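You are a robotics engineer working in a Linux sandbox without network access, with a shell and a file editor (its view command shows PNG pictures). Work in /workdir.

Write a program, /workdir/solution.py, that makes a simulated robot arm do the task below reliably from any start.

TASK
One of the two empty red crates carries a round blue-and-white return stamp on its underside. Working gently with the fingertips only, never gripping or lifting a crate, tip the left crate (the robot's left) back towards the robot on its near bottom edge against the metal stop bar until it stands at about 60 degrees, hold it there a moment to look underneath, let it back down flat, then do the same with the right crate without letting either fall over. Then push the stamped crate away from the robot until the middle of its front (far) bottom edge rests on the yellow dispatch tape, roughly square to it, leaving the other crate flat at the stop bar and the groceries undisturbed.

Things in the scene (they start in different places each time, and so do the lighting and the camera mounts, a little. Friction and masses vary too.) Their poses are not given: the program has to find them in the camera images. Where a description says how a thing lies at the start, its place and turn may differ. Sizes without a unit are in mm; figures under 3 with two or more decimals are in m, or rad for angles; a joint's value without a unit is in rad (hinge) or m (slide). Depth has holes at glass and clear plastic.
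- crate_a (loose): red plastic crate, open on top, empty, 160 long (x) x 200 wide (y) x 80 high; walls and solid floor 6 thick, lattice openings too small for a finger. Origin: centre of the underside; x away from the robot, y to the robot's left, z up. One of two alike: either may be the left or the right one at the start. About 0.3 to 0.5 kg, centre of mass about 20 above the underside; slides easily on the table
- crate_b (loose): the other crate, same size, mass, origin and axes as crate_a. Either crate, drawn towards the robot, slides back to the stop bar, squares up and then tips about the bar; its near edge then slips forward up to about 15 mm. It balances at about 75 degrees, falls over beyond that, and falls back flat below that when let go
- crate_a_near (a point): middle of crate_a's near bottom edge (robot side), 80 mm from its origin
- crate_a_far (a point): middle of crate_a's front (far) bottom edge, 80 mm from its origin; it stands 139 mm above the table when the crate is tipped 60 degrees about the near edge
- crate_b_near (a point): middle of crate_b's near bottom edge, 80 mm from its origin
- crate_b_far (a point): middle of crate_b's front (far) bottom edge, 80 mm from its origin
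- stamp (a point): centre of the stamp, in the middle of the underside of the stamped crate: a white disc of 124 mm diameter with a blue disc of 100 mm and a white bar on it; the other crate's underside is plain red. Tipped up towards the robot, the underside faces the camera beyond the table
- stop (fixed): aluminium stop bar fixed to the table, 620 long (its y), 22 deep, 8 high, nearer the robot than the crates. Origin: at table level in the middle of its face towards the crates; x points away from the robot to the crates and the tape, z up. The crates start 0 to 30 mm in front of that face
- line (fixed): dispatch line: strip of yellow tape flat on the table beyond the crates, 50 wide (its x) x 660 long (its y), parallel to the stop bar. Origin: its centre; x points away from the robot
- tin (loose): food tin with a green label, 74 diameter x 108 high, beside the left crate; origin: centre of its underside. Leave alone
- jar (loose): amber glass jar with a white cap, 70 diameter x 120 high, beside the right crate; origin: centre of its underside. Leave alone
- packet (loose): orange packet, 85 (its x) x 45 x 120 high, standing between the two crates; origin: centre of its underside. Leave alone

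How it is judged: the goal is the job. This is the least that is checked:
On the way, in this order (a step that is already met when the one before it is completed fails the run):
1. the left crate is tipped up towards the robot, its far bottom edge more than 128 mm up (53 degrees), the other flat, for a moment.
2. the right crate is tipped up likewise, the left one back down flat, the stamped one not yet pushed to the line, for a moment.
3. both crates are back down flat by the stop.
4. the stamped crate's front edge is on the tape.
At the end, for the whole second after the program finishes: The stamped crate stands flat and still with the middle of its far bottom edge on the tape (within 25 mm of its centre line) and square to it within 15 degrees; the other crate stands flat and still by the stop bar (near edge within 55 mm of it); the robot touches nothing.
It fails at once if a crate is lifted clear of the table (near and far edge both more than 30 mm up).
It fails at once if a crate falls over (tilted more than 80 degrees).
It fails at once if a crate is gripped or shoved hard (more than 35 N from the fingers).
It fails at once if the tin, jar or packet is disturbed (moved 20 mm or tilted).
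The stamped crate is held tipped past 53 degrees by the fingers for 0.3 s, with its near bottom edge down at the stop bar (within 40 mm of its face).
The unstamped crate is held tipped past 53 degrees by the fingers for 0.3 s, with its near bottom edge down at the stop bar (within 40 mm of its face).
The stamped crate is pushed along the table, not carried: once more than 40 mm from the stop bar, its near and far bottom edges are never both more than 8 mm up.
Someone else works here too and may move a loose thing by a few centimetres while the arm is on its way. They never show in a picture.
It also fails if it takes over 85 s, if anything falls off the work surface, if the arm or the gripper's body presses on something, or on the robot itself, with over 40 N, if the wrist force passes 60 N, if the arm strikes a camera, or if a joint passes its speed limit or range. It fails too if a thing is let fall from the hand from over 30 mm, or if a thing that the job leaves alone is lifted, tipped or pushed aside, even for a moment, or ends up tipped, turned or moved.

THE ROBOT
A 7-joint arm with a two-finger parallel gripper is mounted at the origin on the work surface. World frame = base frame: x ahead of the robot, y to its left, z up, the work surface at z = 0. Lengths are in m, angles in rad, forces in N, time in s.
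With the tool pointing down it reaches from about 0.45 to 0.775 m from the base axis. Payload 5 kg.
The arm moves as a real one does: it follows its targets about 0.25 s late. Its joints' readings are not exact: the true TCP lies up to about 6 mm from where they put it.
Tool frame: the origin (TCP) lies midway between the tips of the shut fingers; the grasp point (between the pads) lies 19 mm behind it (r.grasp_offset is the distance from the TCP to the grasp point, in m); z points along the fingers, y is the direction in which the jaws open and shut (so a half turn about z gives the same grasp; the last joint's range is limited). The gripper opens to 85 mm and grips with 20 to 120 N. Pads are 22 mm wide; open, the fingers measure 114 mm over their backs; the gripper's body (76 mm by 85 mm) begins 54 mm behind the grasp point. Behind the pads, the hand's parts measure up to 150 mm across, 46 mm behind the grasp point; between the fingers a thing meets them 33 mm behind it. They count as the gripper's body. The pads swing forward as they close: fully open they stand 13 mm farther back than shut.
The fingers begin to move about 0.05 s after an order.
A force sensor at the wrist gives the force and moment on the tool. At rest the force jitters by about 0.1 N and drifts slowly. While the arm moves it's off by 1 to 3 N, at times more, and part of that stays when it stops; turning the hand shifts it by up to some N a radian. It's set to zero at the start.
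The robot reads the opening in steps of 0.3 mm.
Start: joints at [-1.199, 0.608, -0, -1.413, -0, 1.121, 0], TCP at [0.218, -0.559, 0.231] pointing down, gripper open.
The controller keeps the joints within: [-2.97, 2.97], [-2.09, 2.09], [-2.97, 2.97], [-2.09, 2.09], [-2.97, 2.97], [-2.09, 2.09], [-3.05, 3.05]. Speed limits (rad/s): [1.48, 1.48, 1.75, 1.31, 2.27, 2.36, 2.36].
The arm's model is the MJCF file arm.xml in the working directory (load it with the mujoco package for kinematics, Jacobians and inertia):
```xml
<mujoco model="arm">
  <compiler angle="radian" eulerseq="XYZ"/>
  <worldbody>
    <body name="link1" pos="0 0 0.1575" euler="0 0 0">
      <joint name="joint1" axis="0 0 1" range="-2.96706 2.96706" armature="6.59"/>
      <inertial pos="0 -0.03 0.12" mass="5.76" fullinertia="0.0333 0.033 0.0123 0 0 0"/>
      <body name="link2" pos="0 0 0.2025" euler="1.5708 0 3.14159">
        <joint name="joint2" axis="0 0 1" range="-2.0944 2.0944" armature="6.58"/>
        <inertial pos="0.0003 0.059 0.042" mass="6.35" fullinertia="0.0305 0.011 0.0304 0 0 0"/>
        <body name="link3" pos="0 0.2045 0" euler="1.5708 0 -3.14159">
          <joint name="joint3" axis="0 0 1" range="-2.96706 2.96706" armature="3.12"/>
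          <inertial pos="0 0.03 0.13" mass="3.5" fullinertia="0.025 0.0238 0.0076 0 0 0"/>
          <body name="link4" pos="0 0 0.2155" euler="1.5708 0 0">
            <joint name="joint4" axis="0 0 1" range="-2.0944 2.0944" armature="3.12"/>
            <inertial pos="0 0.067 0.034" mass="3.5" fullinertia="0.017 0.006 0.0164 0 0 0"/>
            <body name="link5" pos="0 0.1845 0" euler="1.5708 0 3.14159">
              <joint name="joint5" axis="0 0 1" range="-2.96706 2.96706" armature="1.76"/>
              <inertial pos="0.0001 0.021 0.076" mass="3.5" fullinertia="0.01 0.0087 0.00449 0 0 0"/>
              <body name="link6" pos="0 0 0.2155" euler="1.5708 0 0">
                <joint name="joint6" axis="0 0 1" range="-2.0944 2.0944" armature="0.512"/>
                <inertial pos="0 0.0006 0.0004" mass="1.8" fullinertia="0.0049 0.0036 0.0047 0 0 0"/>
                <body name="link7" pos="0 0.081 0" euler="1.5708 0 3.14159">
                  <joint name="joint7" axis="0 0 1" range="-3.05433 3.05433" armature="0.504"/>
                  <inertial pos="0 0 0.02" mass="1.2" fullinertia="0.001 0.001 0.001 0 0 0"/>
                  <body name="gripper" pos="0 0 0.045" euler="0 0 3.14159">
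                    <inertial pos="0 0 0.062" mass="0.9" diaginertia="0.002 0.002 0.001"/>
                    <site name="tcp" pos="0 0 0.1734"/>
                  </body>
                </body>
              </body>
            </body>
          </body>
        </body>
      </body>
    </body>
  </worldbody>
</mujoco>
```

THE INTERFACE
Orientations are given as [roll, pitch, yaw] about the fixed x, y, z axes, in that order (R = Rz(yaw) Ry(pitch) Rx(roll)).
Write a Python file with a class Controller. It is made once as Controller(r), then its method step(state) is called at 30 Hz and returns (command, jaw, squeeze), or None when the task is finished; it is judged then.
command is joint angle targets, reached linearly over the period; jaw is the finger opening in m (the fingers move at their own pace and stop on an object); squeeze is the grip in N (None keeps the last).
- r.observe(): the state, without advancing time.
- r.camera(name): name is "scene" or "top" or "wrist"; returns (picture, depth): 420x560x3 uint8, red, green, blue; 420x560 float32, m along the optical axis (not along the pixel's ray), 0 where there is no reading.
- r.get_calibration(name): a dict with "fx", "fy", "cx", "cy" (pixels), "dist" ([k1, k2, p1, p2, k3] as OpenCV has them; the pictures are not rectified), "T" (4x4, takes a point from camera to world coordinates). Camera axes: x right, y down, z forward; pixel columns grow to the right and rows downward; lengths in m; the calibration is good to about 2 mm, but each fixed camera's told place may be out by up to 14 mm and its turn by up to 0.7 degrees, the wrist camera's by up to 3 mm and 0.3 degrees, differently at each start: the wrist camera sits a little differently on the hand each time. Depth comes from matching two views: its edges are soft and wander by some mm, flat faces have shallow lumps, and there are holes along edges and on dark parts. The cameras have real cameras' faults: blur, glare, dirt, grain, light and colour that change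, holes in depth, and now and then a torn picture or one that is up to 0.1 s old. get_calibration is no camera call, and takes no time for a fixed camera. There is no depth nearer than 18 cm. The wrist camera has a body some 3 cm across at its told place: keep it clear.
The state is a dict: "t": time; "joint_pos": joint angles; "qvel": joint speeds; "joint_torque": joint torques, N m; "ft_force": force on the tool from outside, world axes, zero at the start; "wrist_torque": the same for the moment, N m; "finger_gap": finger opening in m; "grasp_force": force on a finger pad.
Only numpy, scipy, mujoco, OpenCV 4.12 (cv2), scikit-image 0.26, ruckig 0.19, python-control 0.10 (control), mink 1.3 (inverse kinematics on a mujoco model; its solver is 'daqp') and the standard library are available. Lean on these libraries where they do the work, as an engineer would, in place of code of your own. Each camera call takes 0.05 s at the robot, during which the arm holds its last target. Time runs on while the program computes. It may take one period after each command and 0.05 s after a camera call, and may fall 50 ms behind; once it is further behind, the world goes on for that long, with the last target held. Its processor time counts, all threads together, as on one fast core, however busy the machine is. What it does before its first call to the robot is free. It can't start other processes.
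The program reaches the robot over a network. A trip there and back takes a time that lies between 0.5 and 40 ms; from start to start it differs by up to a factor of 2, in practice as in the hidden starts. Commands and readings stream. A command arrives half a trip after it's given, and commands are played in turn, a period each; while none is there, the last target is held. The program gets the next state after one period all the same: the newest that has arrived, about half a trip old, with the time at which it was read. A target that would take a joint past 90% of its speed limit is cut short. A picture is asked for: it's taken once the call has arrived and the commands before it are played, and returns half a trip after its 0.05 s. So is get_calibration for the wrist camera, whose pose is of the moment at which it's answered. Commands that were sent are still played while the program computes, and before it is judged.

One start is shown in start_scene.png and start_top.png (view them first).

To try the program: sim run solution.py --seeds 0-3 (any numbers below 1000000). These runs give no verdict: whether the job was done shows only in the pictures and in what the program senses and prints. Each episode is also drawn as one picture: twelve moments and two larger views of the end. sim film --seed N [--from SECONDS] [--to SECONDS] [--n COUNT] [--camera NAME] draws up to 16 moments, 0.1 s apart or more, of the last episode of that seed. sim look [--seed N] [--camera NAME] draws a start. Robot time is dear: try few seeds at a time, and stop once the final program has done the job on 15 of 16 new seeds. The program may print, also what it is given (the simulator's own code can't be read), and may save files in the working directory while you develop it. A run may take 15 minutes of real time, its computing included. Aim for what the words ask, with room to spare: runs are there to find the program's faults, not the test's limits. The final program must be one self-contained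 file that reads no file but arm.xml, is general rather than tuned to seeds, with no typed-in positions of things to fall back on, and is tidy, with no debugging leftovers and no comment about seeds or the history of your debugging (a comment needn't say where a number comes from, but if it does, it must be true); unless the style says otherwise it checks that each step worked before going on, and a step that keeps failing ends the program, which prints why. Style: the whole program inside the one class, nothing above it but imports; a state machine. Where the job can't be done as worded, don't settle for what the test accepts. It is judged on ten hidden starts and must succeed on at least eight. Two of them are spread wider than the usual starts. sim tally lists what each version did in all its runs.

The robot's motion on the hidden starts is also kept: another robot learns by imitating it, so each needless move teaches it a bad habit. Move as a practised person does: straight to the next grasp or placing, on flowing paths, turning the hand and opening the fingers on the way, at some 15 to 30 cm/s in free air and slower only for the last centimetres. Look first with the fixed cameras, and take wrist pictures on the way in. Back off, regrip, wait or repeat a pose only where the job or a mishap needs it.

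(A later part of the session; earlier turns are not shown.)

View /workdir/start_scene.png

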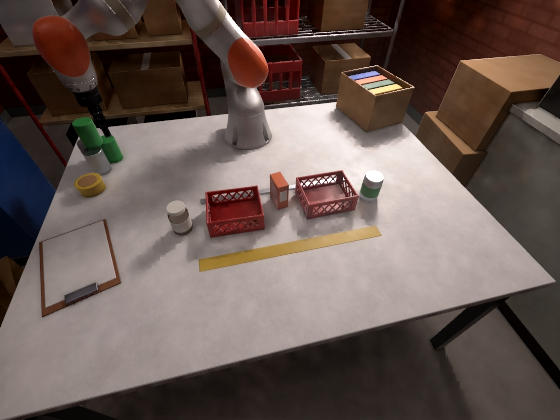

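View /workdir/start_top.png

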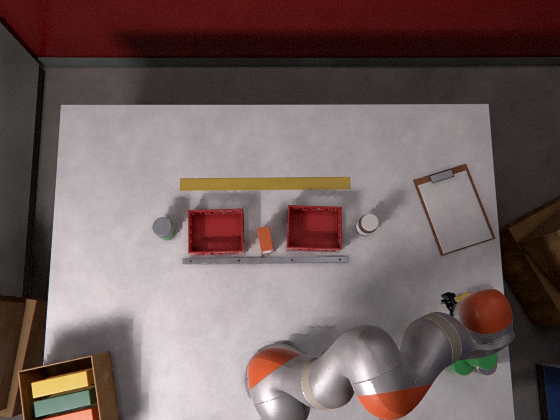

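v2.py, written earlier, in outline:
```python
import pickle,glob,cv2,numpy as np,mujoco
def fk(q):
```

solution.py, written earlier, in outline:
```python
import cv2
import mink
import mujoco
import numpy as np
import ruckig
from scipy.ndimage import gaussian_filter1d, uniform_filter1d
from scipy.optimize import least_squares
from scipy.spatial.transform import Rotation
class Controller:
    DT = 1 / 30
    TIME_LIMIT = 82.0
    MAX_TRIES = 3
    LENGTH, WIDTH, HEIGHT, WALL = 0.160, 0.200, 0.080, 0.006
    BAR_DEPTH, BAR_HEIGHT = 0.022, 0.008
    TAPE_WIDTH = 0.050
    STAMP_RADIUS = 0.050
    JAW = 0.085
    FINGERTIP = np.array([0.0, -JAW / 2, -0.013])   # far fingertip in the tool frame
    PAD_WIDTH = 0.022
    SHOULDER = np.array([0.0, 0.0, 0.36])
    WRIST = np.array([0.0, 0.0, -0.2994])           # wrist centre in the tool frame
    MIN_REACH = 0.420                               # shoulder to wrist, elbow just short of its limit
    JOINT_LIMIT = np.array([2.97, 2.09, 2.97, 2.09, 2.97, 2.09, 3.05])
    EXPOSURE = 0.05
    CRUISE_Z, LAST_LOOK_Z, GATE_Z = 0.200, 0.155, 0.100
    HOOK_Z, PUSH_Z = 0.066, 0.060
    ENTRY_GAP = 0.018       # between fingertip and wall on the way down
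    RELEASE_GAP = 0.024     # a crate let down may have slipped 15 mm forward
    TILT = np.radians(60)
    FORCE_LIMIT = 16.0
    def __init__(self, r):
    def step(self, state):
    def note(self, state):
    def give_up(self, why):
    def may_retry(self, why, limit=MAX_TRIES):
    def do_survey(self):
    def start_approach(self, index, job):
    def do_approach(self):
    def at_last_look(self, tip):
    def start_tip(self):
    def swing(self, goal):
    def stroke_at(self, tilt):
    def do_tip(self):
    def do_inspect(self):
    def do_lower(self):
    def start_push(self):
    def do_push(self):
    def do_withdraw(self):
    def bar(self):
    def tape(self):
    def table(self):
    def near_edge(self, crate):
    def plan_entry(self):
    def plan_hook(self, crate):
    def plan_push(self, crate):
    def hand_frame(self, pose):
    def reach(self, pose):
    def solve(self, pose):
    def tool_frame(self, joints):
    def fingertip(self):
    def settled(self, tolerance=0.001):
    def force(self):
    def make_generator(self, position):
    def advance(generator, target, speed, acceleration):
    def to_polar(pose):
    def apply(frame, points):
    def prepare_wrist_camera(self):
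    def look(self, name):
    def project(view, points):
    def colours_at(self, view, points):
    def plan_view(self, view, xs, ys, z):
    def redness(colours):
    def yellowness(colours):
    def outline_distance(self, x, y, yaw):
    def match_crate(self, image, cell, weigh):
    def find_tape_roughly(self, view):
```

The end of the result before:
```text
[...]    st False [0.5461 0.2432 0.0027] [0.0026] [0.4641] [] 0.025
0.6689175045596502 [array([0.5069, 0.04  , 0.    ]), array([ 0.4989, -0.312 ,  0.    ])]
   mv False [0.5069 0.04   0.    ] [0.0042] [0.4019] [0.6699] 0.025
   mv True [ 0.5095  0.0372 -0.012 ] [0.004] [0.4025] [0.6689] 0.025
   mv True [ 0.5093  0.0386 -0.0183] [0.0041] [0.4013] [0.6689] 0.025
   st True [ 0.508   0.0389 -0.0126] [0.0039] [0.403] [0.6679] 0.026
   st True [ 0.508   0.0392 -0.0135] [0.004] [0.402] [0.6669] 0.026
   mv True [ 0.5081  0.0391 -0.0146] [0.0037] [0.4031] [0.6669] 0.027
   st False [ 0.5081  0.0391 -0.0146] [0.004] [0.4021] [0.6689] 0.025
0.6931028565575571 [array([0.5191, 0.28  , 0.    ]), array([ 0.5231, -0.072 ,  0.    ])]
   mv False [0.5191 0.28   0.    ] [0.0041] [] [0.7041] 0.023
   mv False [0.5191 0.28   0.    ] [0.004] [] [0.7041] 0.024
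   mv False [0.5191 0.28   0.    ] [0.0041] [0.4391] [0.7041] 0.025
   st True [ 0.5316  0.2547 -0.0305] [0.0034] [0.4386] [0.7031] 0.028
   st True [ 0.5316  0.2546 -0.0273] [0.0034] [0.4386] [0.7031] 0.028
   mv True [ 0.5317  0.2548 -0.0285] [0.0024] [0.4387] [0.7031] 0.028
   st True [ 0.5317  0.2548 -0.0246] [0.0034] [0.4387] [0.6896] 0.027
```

```bash
cd /workdir; cat solution.py tail.py > dev.py; sim run dev.py --seeds 0-1
```

```text
seed 0: stopped at 15.39 s: the program stopped with an error, or used up its computing time (15.39 s, 0.07 s of it while the program computed)
  peaks (forces smoothed over 0.04 s; joint_speed as a share of its limit): {'wrist_N': 4.35, 'joint_speed': 0.44}
  printed:
    Traceback (most recent call last):
      File "/workdir/dev.py", line 603, in step
        out=Base.step(s,st)
      File "/workdir/dev.py", line 83, in step
        getattr(self, "do_" + self.state)()
        ~~~~~~~~~~~~~~~~~~~~~~~~~~~~~~~~~^^
      File "/workdir/dev.py", line 176, in do_approach
        polar, there = self.advance(self.travel, self.to_polar(self.entry),
                       ~~~~~~~~~~~~^^^^^^^^^^^^^^^^^^^^^^^^^^^^^^^^^^^^^^^^
      File "/workdir/dev.py", line 370, in advance
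        status = planner.update(motion, result)
    ruckig.RuckigError: 
    [ruckig] error in step 2 in dof: 1 for t sync: 0.000000 input: 
    inp.current_position = [0.5463808700195562, -0.6161949758108894, 0.1396263401595464, -4.183082854148116e-21, -6.798874333395346e-19]
    inp.current_velocity = [-1.707644957617079e-21, 1.15575005979924e-13, -1.084202172485504e-19, -2.168404344971009e-19, 0]
    inp.current_acceleration = [0, -4.629516392034112e-11, 0, 0, 0]
    inp.target_position = [0.5463808700195562, -0.616194975810892, 0.1396263401595464, 0, 0]
    inp.target_velocity = [0, 0, 0, 0, 0]
    inp.target_acceleration = [0, 0, 0, 0, 0]
    inp.max_velocity = [0.2, 0.5124630369836671, 0.6, 0.6, 0.9]
    inp.max_acceleration = [0.5, 1.1, 1.5, 1.5, 2]
    inp.max_jerk = [4, 8.800000000000001, 12, 12, 16]
    inp.max_position = [inf, inf, inf, inf, inf]
    inp.min_position = [-inf, -inf, -inf, -inf, -inf]
    
    0.00 approach [array([0.5069, 0.04  , 0.    ]), array([ 0.4989, -0.312 ,  0.    ])] F [0. 0. 0.] j4 -1.413
      look 2.34 0 False [0.5069 0.04   0.    ] [array([0.0039]), array([0.4039]), array([0.6699])] tip [ 0.4816 -0.1552  0.2   ] post [18. 10.] 30ms
      look 3.15 0 True [ 0.509   0.0387 -0.0127] [array([0.0038]), array([0.403]), array([0.6679])] tip [0.4666 0.033  0.1998] post [18. 10.] 32ms
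      look 3.96 0 True [ 0.5097  0.041  -0.0161] [array([0.0035]), array([0.4027]), array([], dtype=float64)] tip [0.4536 0.0598 0.1461] post [18. 10.] 41ms
    4.49 tip  F [ 0.6  0.6 -1.6] j4 -1.790
    8.46 inspect  F [ 1.1 -0.2  1.4] j4 -2.050
    9.04 lower  F [ 1.2 -0.3  1.4] j4 -2.050
    12.76 approach  F [ 0.2 -0.2 -0.3] j4 -1.865
      look 14.51 1 True [ 0.5023 -0.3106  0.0512] [array([0.0038]), array([0.4043]), array([0.6699])] tip [ 0.4764 -0.1248  0.1997] post [8. 0.] 37ms
      look 15.18 1 True [ 0.5018 -0.3116  0.0516] [array([0.0041]), array([0.4048]), array([0.6699])] tip [ 0.4508 -0.2806  0.2   ] post [8. 0.] 33ms
seed 1: ran (30.85 s, 0.07 s of it while the program computed)
  peaks (forces smoothed over 0.04 s; joint_speed as a share of its limit): {'wrist_N': 9.33, 'joint_speed': 0.36}
  printed:
    0.00 approach [array([0.5191, 0.28  , 0.    ]), array([ 0.5231, -0.072 ,  0.    ])] F [0. 0. 0.] j4 -1.413
      look 3.70 0 False [0.5191 0.28   0.    ] [array([0.0039]), array([0.4391]), array([0.7041])] tip [0.5452 0.1058 0.2   ] post [8. 0.] 32ms
      look 4.42 0 True [ 0.5309  0.2563 -0.0248] [array([0.0038]), array([0.4389]), array([0.7021])] tip [0.482  0.2559 0.2   ] post [8. 0.] 32ms
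      look 5.24 0 True [ 0.5305  0.257  -0.0264] [array([0.0025]), array([0.4385]), array([0.7031])] tip [0.4743 0.2603 0.1449] post [8. 0.] 34ms
    5.84 tip  F [ 0.1  0.1 -0.4] j4 -1.708
    9.47 inspect  F [-1.  -0.2  3.4] j4 -1.908
    9.92 lower  F [-0.8 -0.2  3.5] j4 -1.909
    13.65 approach  F [ 0.3 -0.1 -0.4] j4 -1.736
      look 15.22 1 True [ 0.5337 -0.0962  0.0269] [array([0.0033]), array([0.4387]), array([0.7031])] tip [0.495  0.1162 0.199 ] post [12.  0.] 34ms
      look 16.04 1 True [ 0.5345 -0.0973  0.0268] [array([0.0033]), array([0.4395]), array([0.7041])] tip [ 0.4867 -0.0708  0.2   ] post [12.  0.] 40ms
      look 16.87 1 True [ 0.535  -0.0983  0.0358] [array([0.0019]), array([0.44]), array([0.7051])] tip [ 0.4789 -0.0994  0.1449] post [12.  0.] 35ms
    17.47 tip  F [ 0.6 -0.2 -0.6] j4 -1.808
    21.20 inspect  F [-0.3  0.   1.7] j4 -2.038
    21.64 lower  F [0.  0.  2.2] j4 -2.039
    25.38 push  F [-0.2  0.3 -0.2] j4 -1.850
    28.00 withdraw  F [-0.8 -0.6  1.1] j4 -1.531
      look 29.45 1 True [ 0.6233 -0.1007 -0.0043] [array([0.0043]), array([], dtype=float64), array([], dtype=float64)] tip [ 0.6137 -0.0983  0.168 ] post [12.  0.] 38ms
    final [ 0.6233 -0.1007 -0.0043] -0.00031451785660829845
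    29.37 done  F [-0.2  0.4  0.5] j4 -1.547
    data/r_0.6931.pkl
seed 0 drawn, picture: /workdir/pics/film_14_0.png
seed 1 drawn, picture: /workdir/pics/film_14_1.png
2 run
```

```bash
cd /workdir; cat > v4.py <<'E'
import pickle,sys,cv2,numpy as np
from solution import Controller as C
import matplotlib; matplotlib.use('Agg'); import matplotlib.pyplot as plt
log,views=pickle.load(open(sys.argv[1],'rb'))
fig,ax=plt.subplots(3,figsize=(16,11),sharex=True);t=[l['t'] for l in log]
ax[0].plot(t,[l['ft_force'] for l in log]);ax[0].plot(t,[l['grasp_force'] for l in log],'k');ax[0].grid()
tip=np.array([l['tip'] for l in log]);ax[1].plot(t,tip);ax[1].plot(t,[l['tilt']/2 for l in log]);ax[1].grid()
ax[2].plot(t[1:],np.linalg.norm(np.diff(tip,axis=0),axis=1)/np.diff(t));ax[2].grid();plt.tight_layout();plt.savefig('b.png')
E
python v4.py data/r_0.6931.pkl; cat > v5.py <<'E'
import pickle,sys,cv2,numpy as np
from solution import Controller as C
log,views=pickle.load(open(sys.argv[1],'rb'));o=[];w=[]
for v in views:
    if v['name']=='scene':
        c=v['crates'][v['index']];u=C.project(v,np.array([v['bar']+.05,c[1],.08])).astype(int)
        o.append(cv2.resize(v['picture'][u[1]-50:u[1]+50,u[0]-56:u[0]+56],None,fx=5,fy=5,interpolation=cv2.INTER_CUBIC))
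    if v['name']=='wrist' and v['state']=='inspect': w.append(v['picture'])
o=o[:9]; o+=[o[0]*0]*(-len(o)%3)
cv2.imwrite('a.png',np.vstack([np.hstack(o[i:i+3]) for i in range(0,len(o),3)]+[np.hstack([w[0],w[1],w[-1]])])[...,::-1])
E
python v5.py data/r_0.6931.pkl
```

View /workdir/a.png

View /workdir/pics/film_14_1.png

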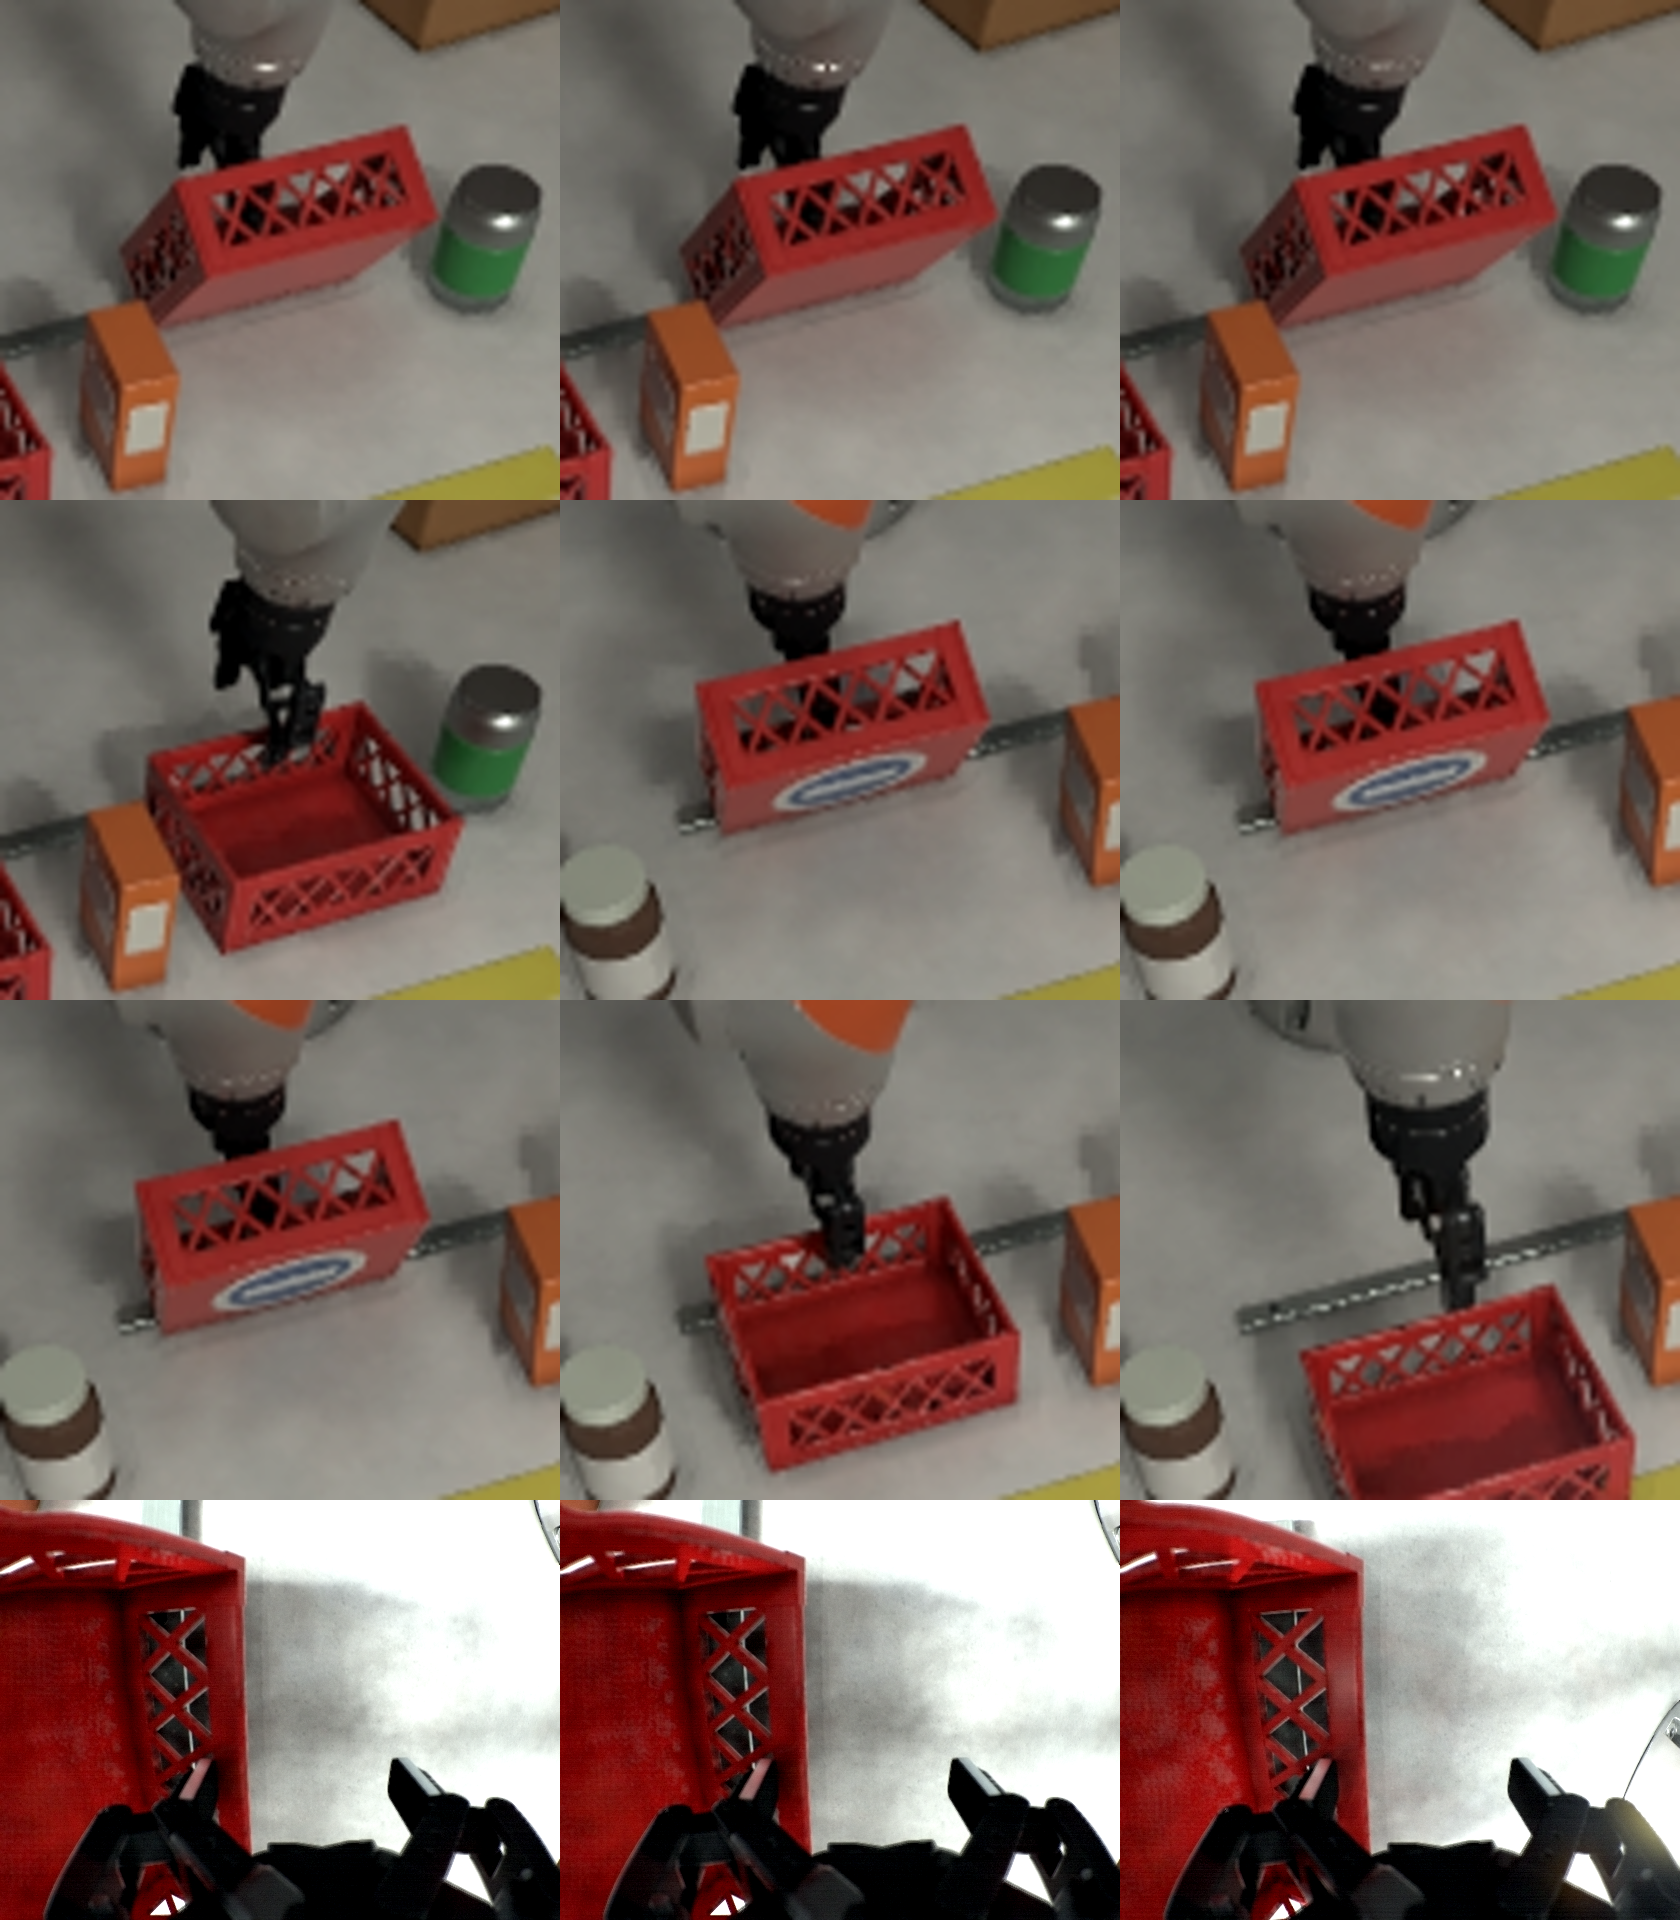

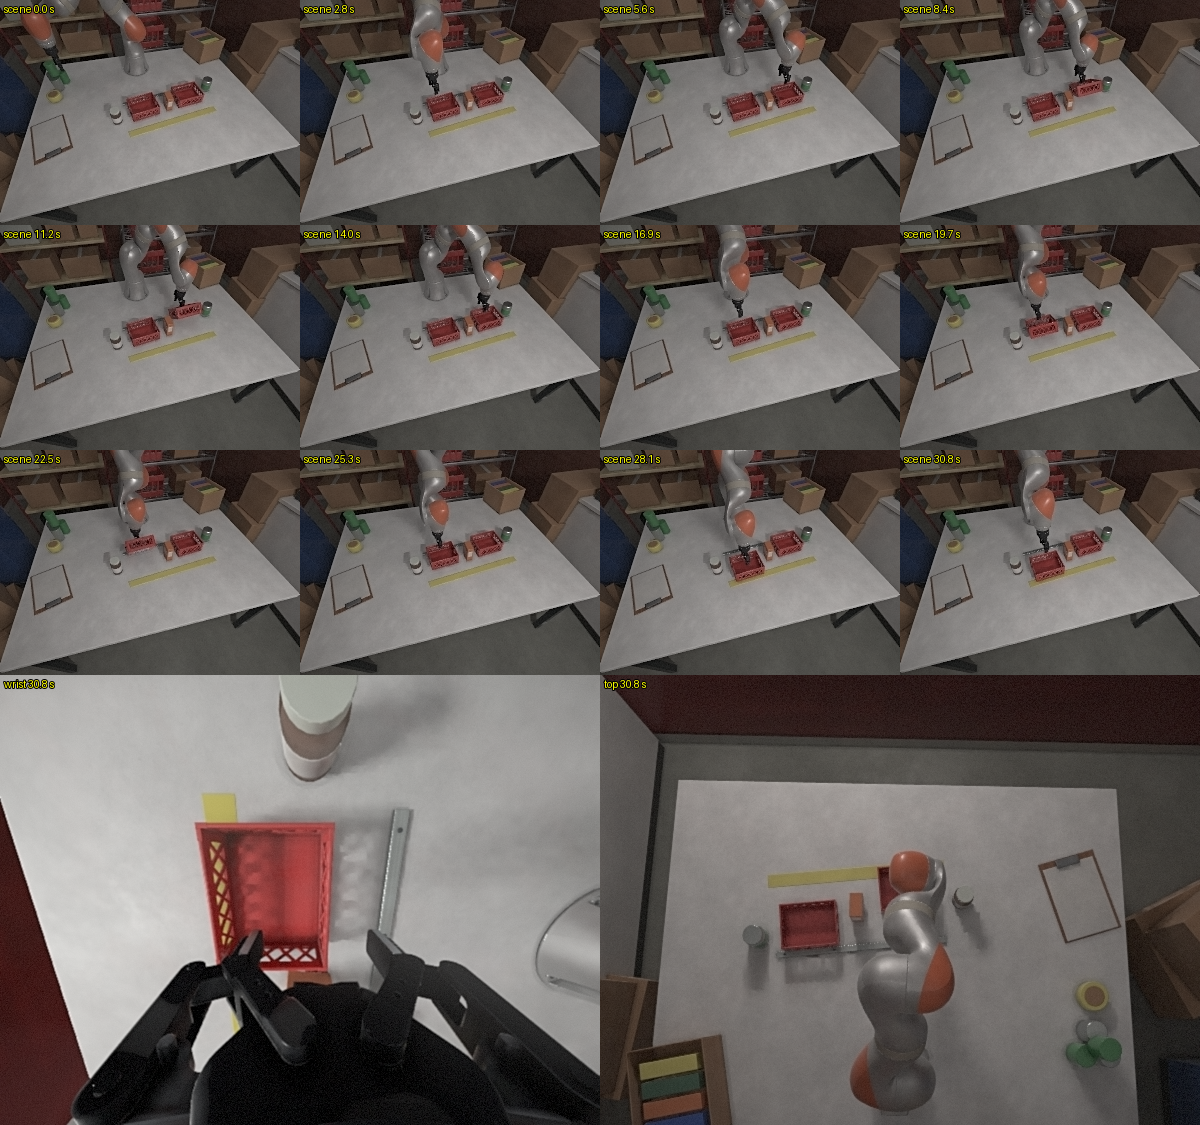

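View /workdir/b.png

```bash
cd /workdir; cat > v6.py <<'E'
import pickle,sys,cv2,numpy as np
from solution import Controller as C
from v2 import hgt
import matplotlib; matplotlib.use('Agg'); import matplotlib.pyplot as plt
log,views=pickle.load(open(sys.argv[1],'rb'))
fig,ax=plt.subplots(2,2,figsize=(16,14))
for i in (0,1):
  for j,n in enumerate(('scene','wrist')):
    vs=[v for v in views if v['name']==n and v['state']=='inspect' and v['index']==i]
    for v in vs[:2]:
        P=hgt(v['depth'],v);ok=(v['depth']>0)&(abs(P[...,1]-v['crates'][i][1])<.085)&(abs(P[...,0]-v['bar'])<.15)
        ax[i,j].scatter(P[ok][:,0]-v['bar'],P[ok][:,2],c=v['picture'][ok]/255*.8,s=5 if j==0 else 1)
    th=np.radians(60);b=np.array([[0,.08],[0,0],[.16,0],[.16,.08]])@[[np.cos(th),np.sin(th)],[-np.sin(th),np.cos(th)]]+[.0139,.003]
    ax[i,j].plot(*b.T,lw=.7);ax[i,j].set_aspect(1);ax[i,j].set_ylim(-.02,.22);ax[i,j].grid()
plt.tight_layout();plt.savefig('c.png')
E
python v6.py data/r_0.6931.pkl
```

View /workdir/c.png

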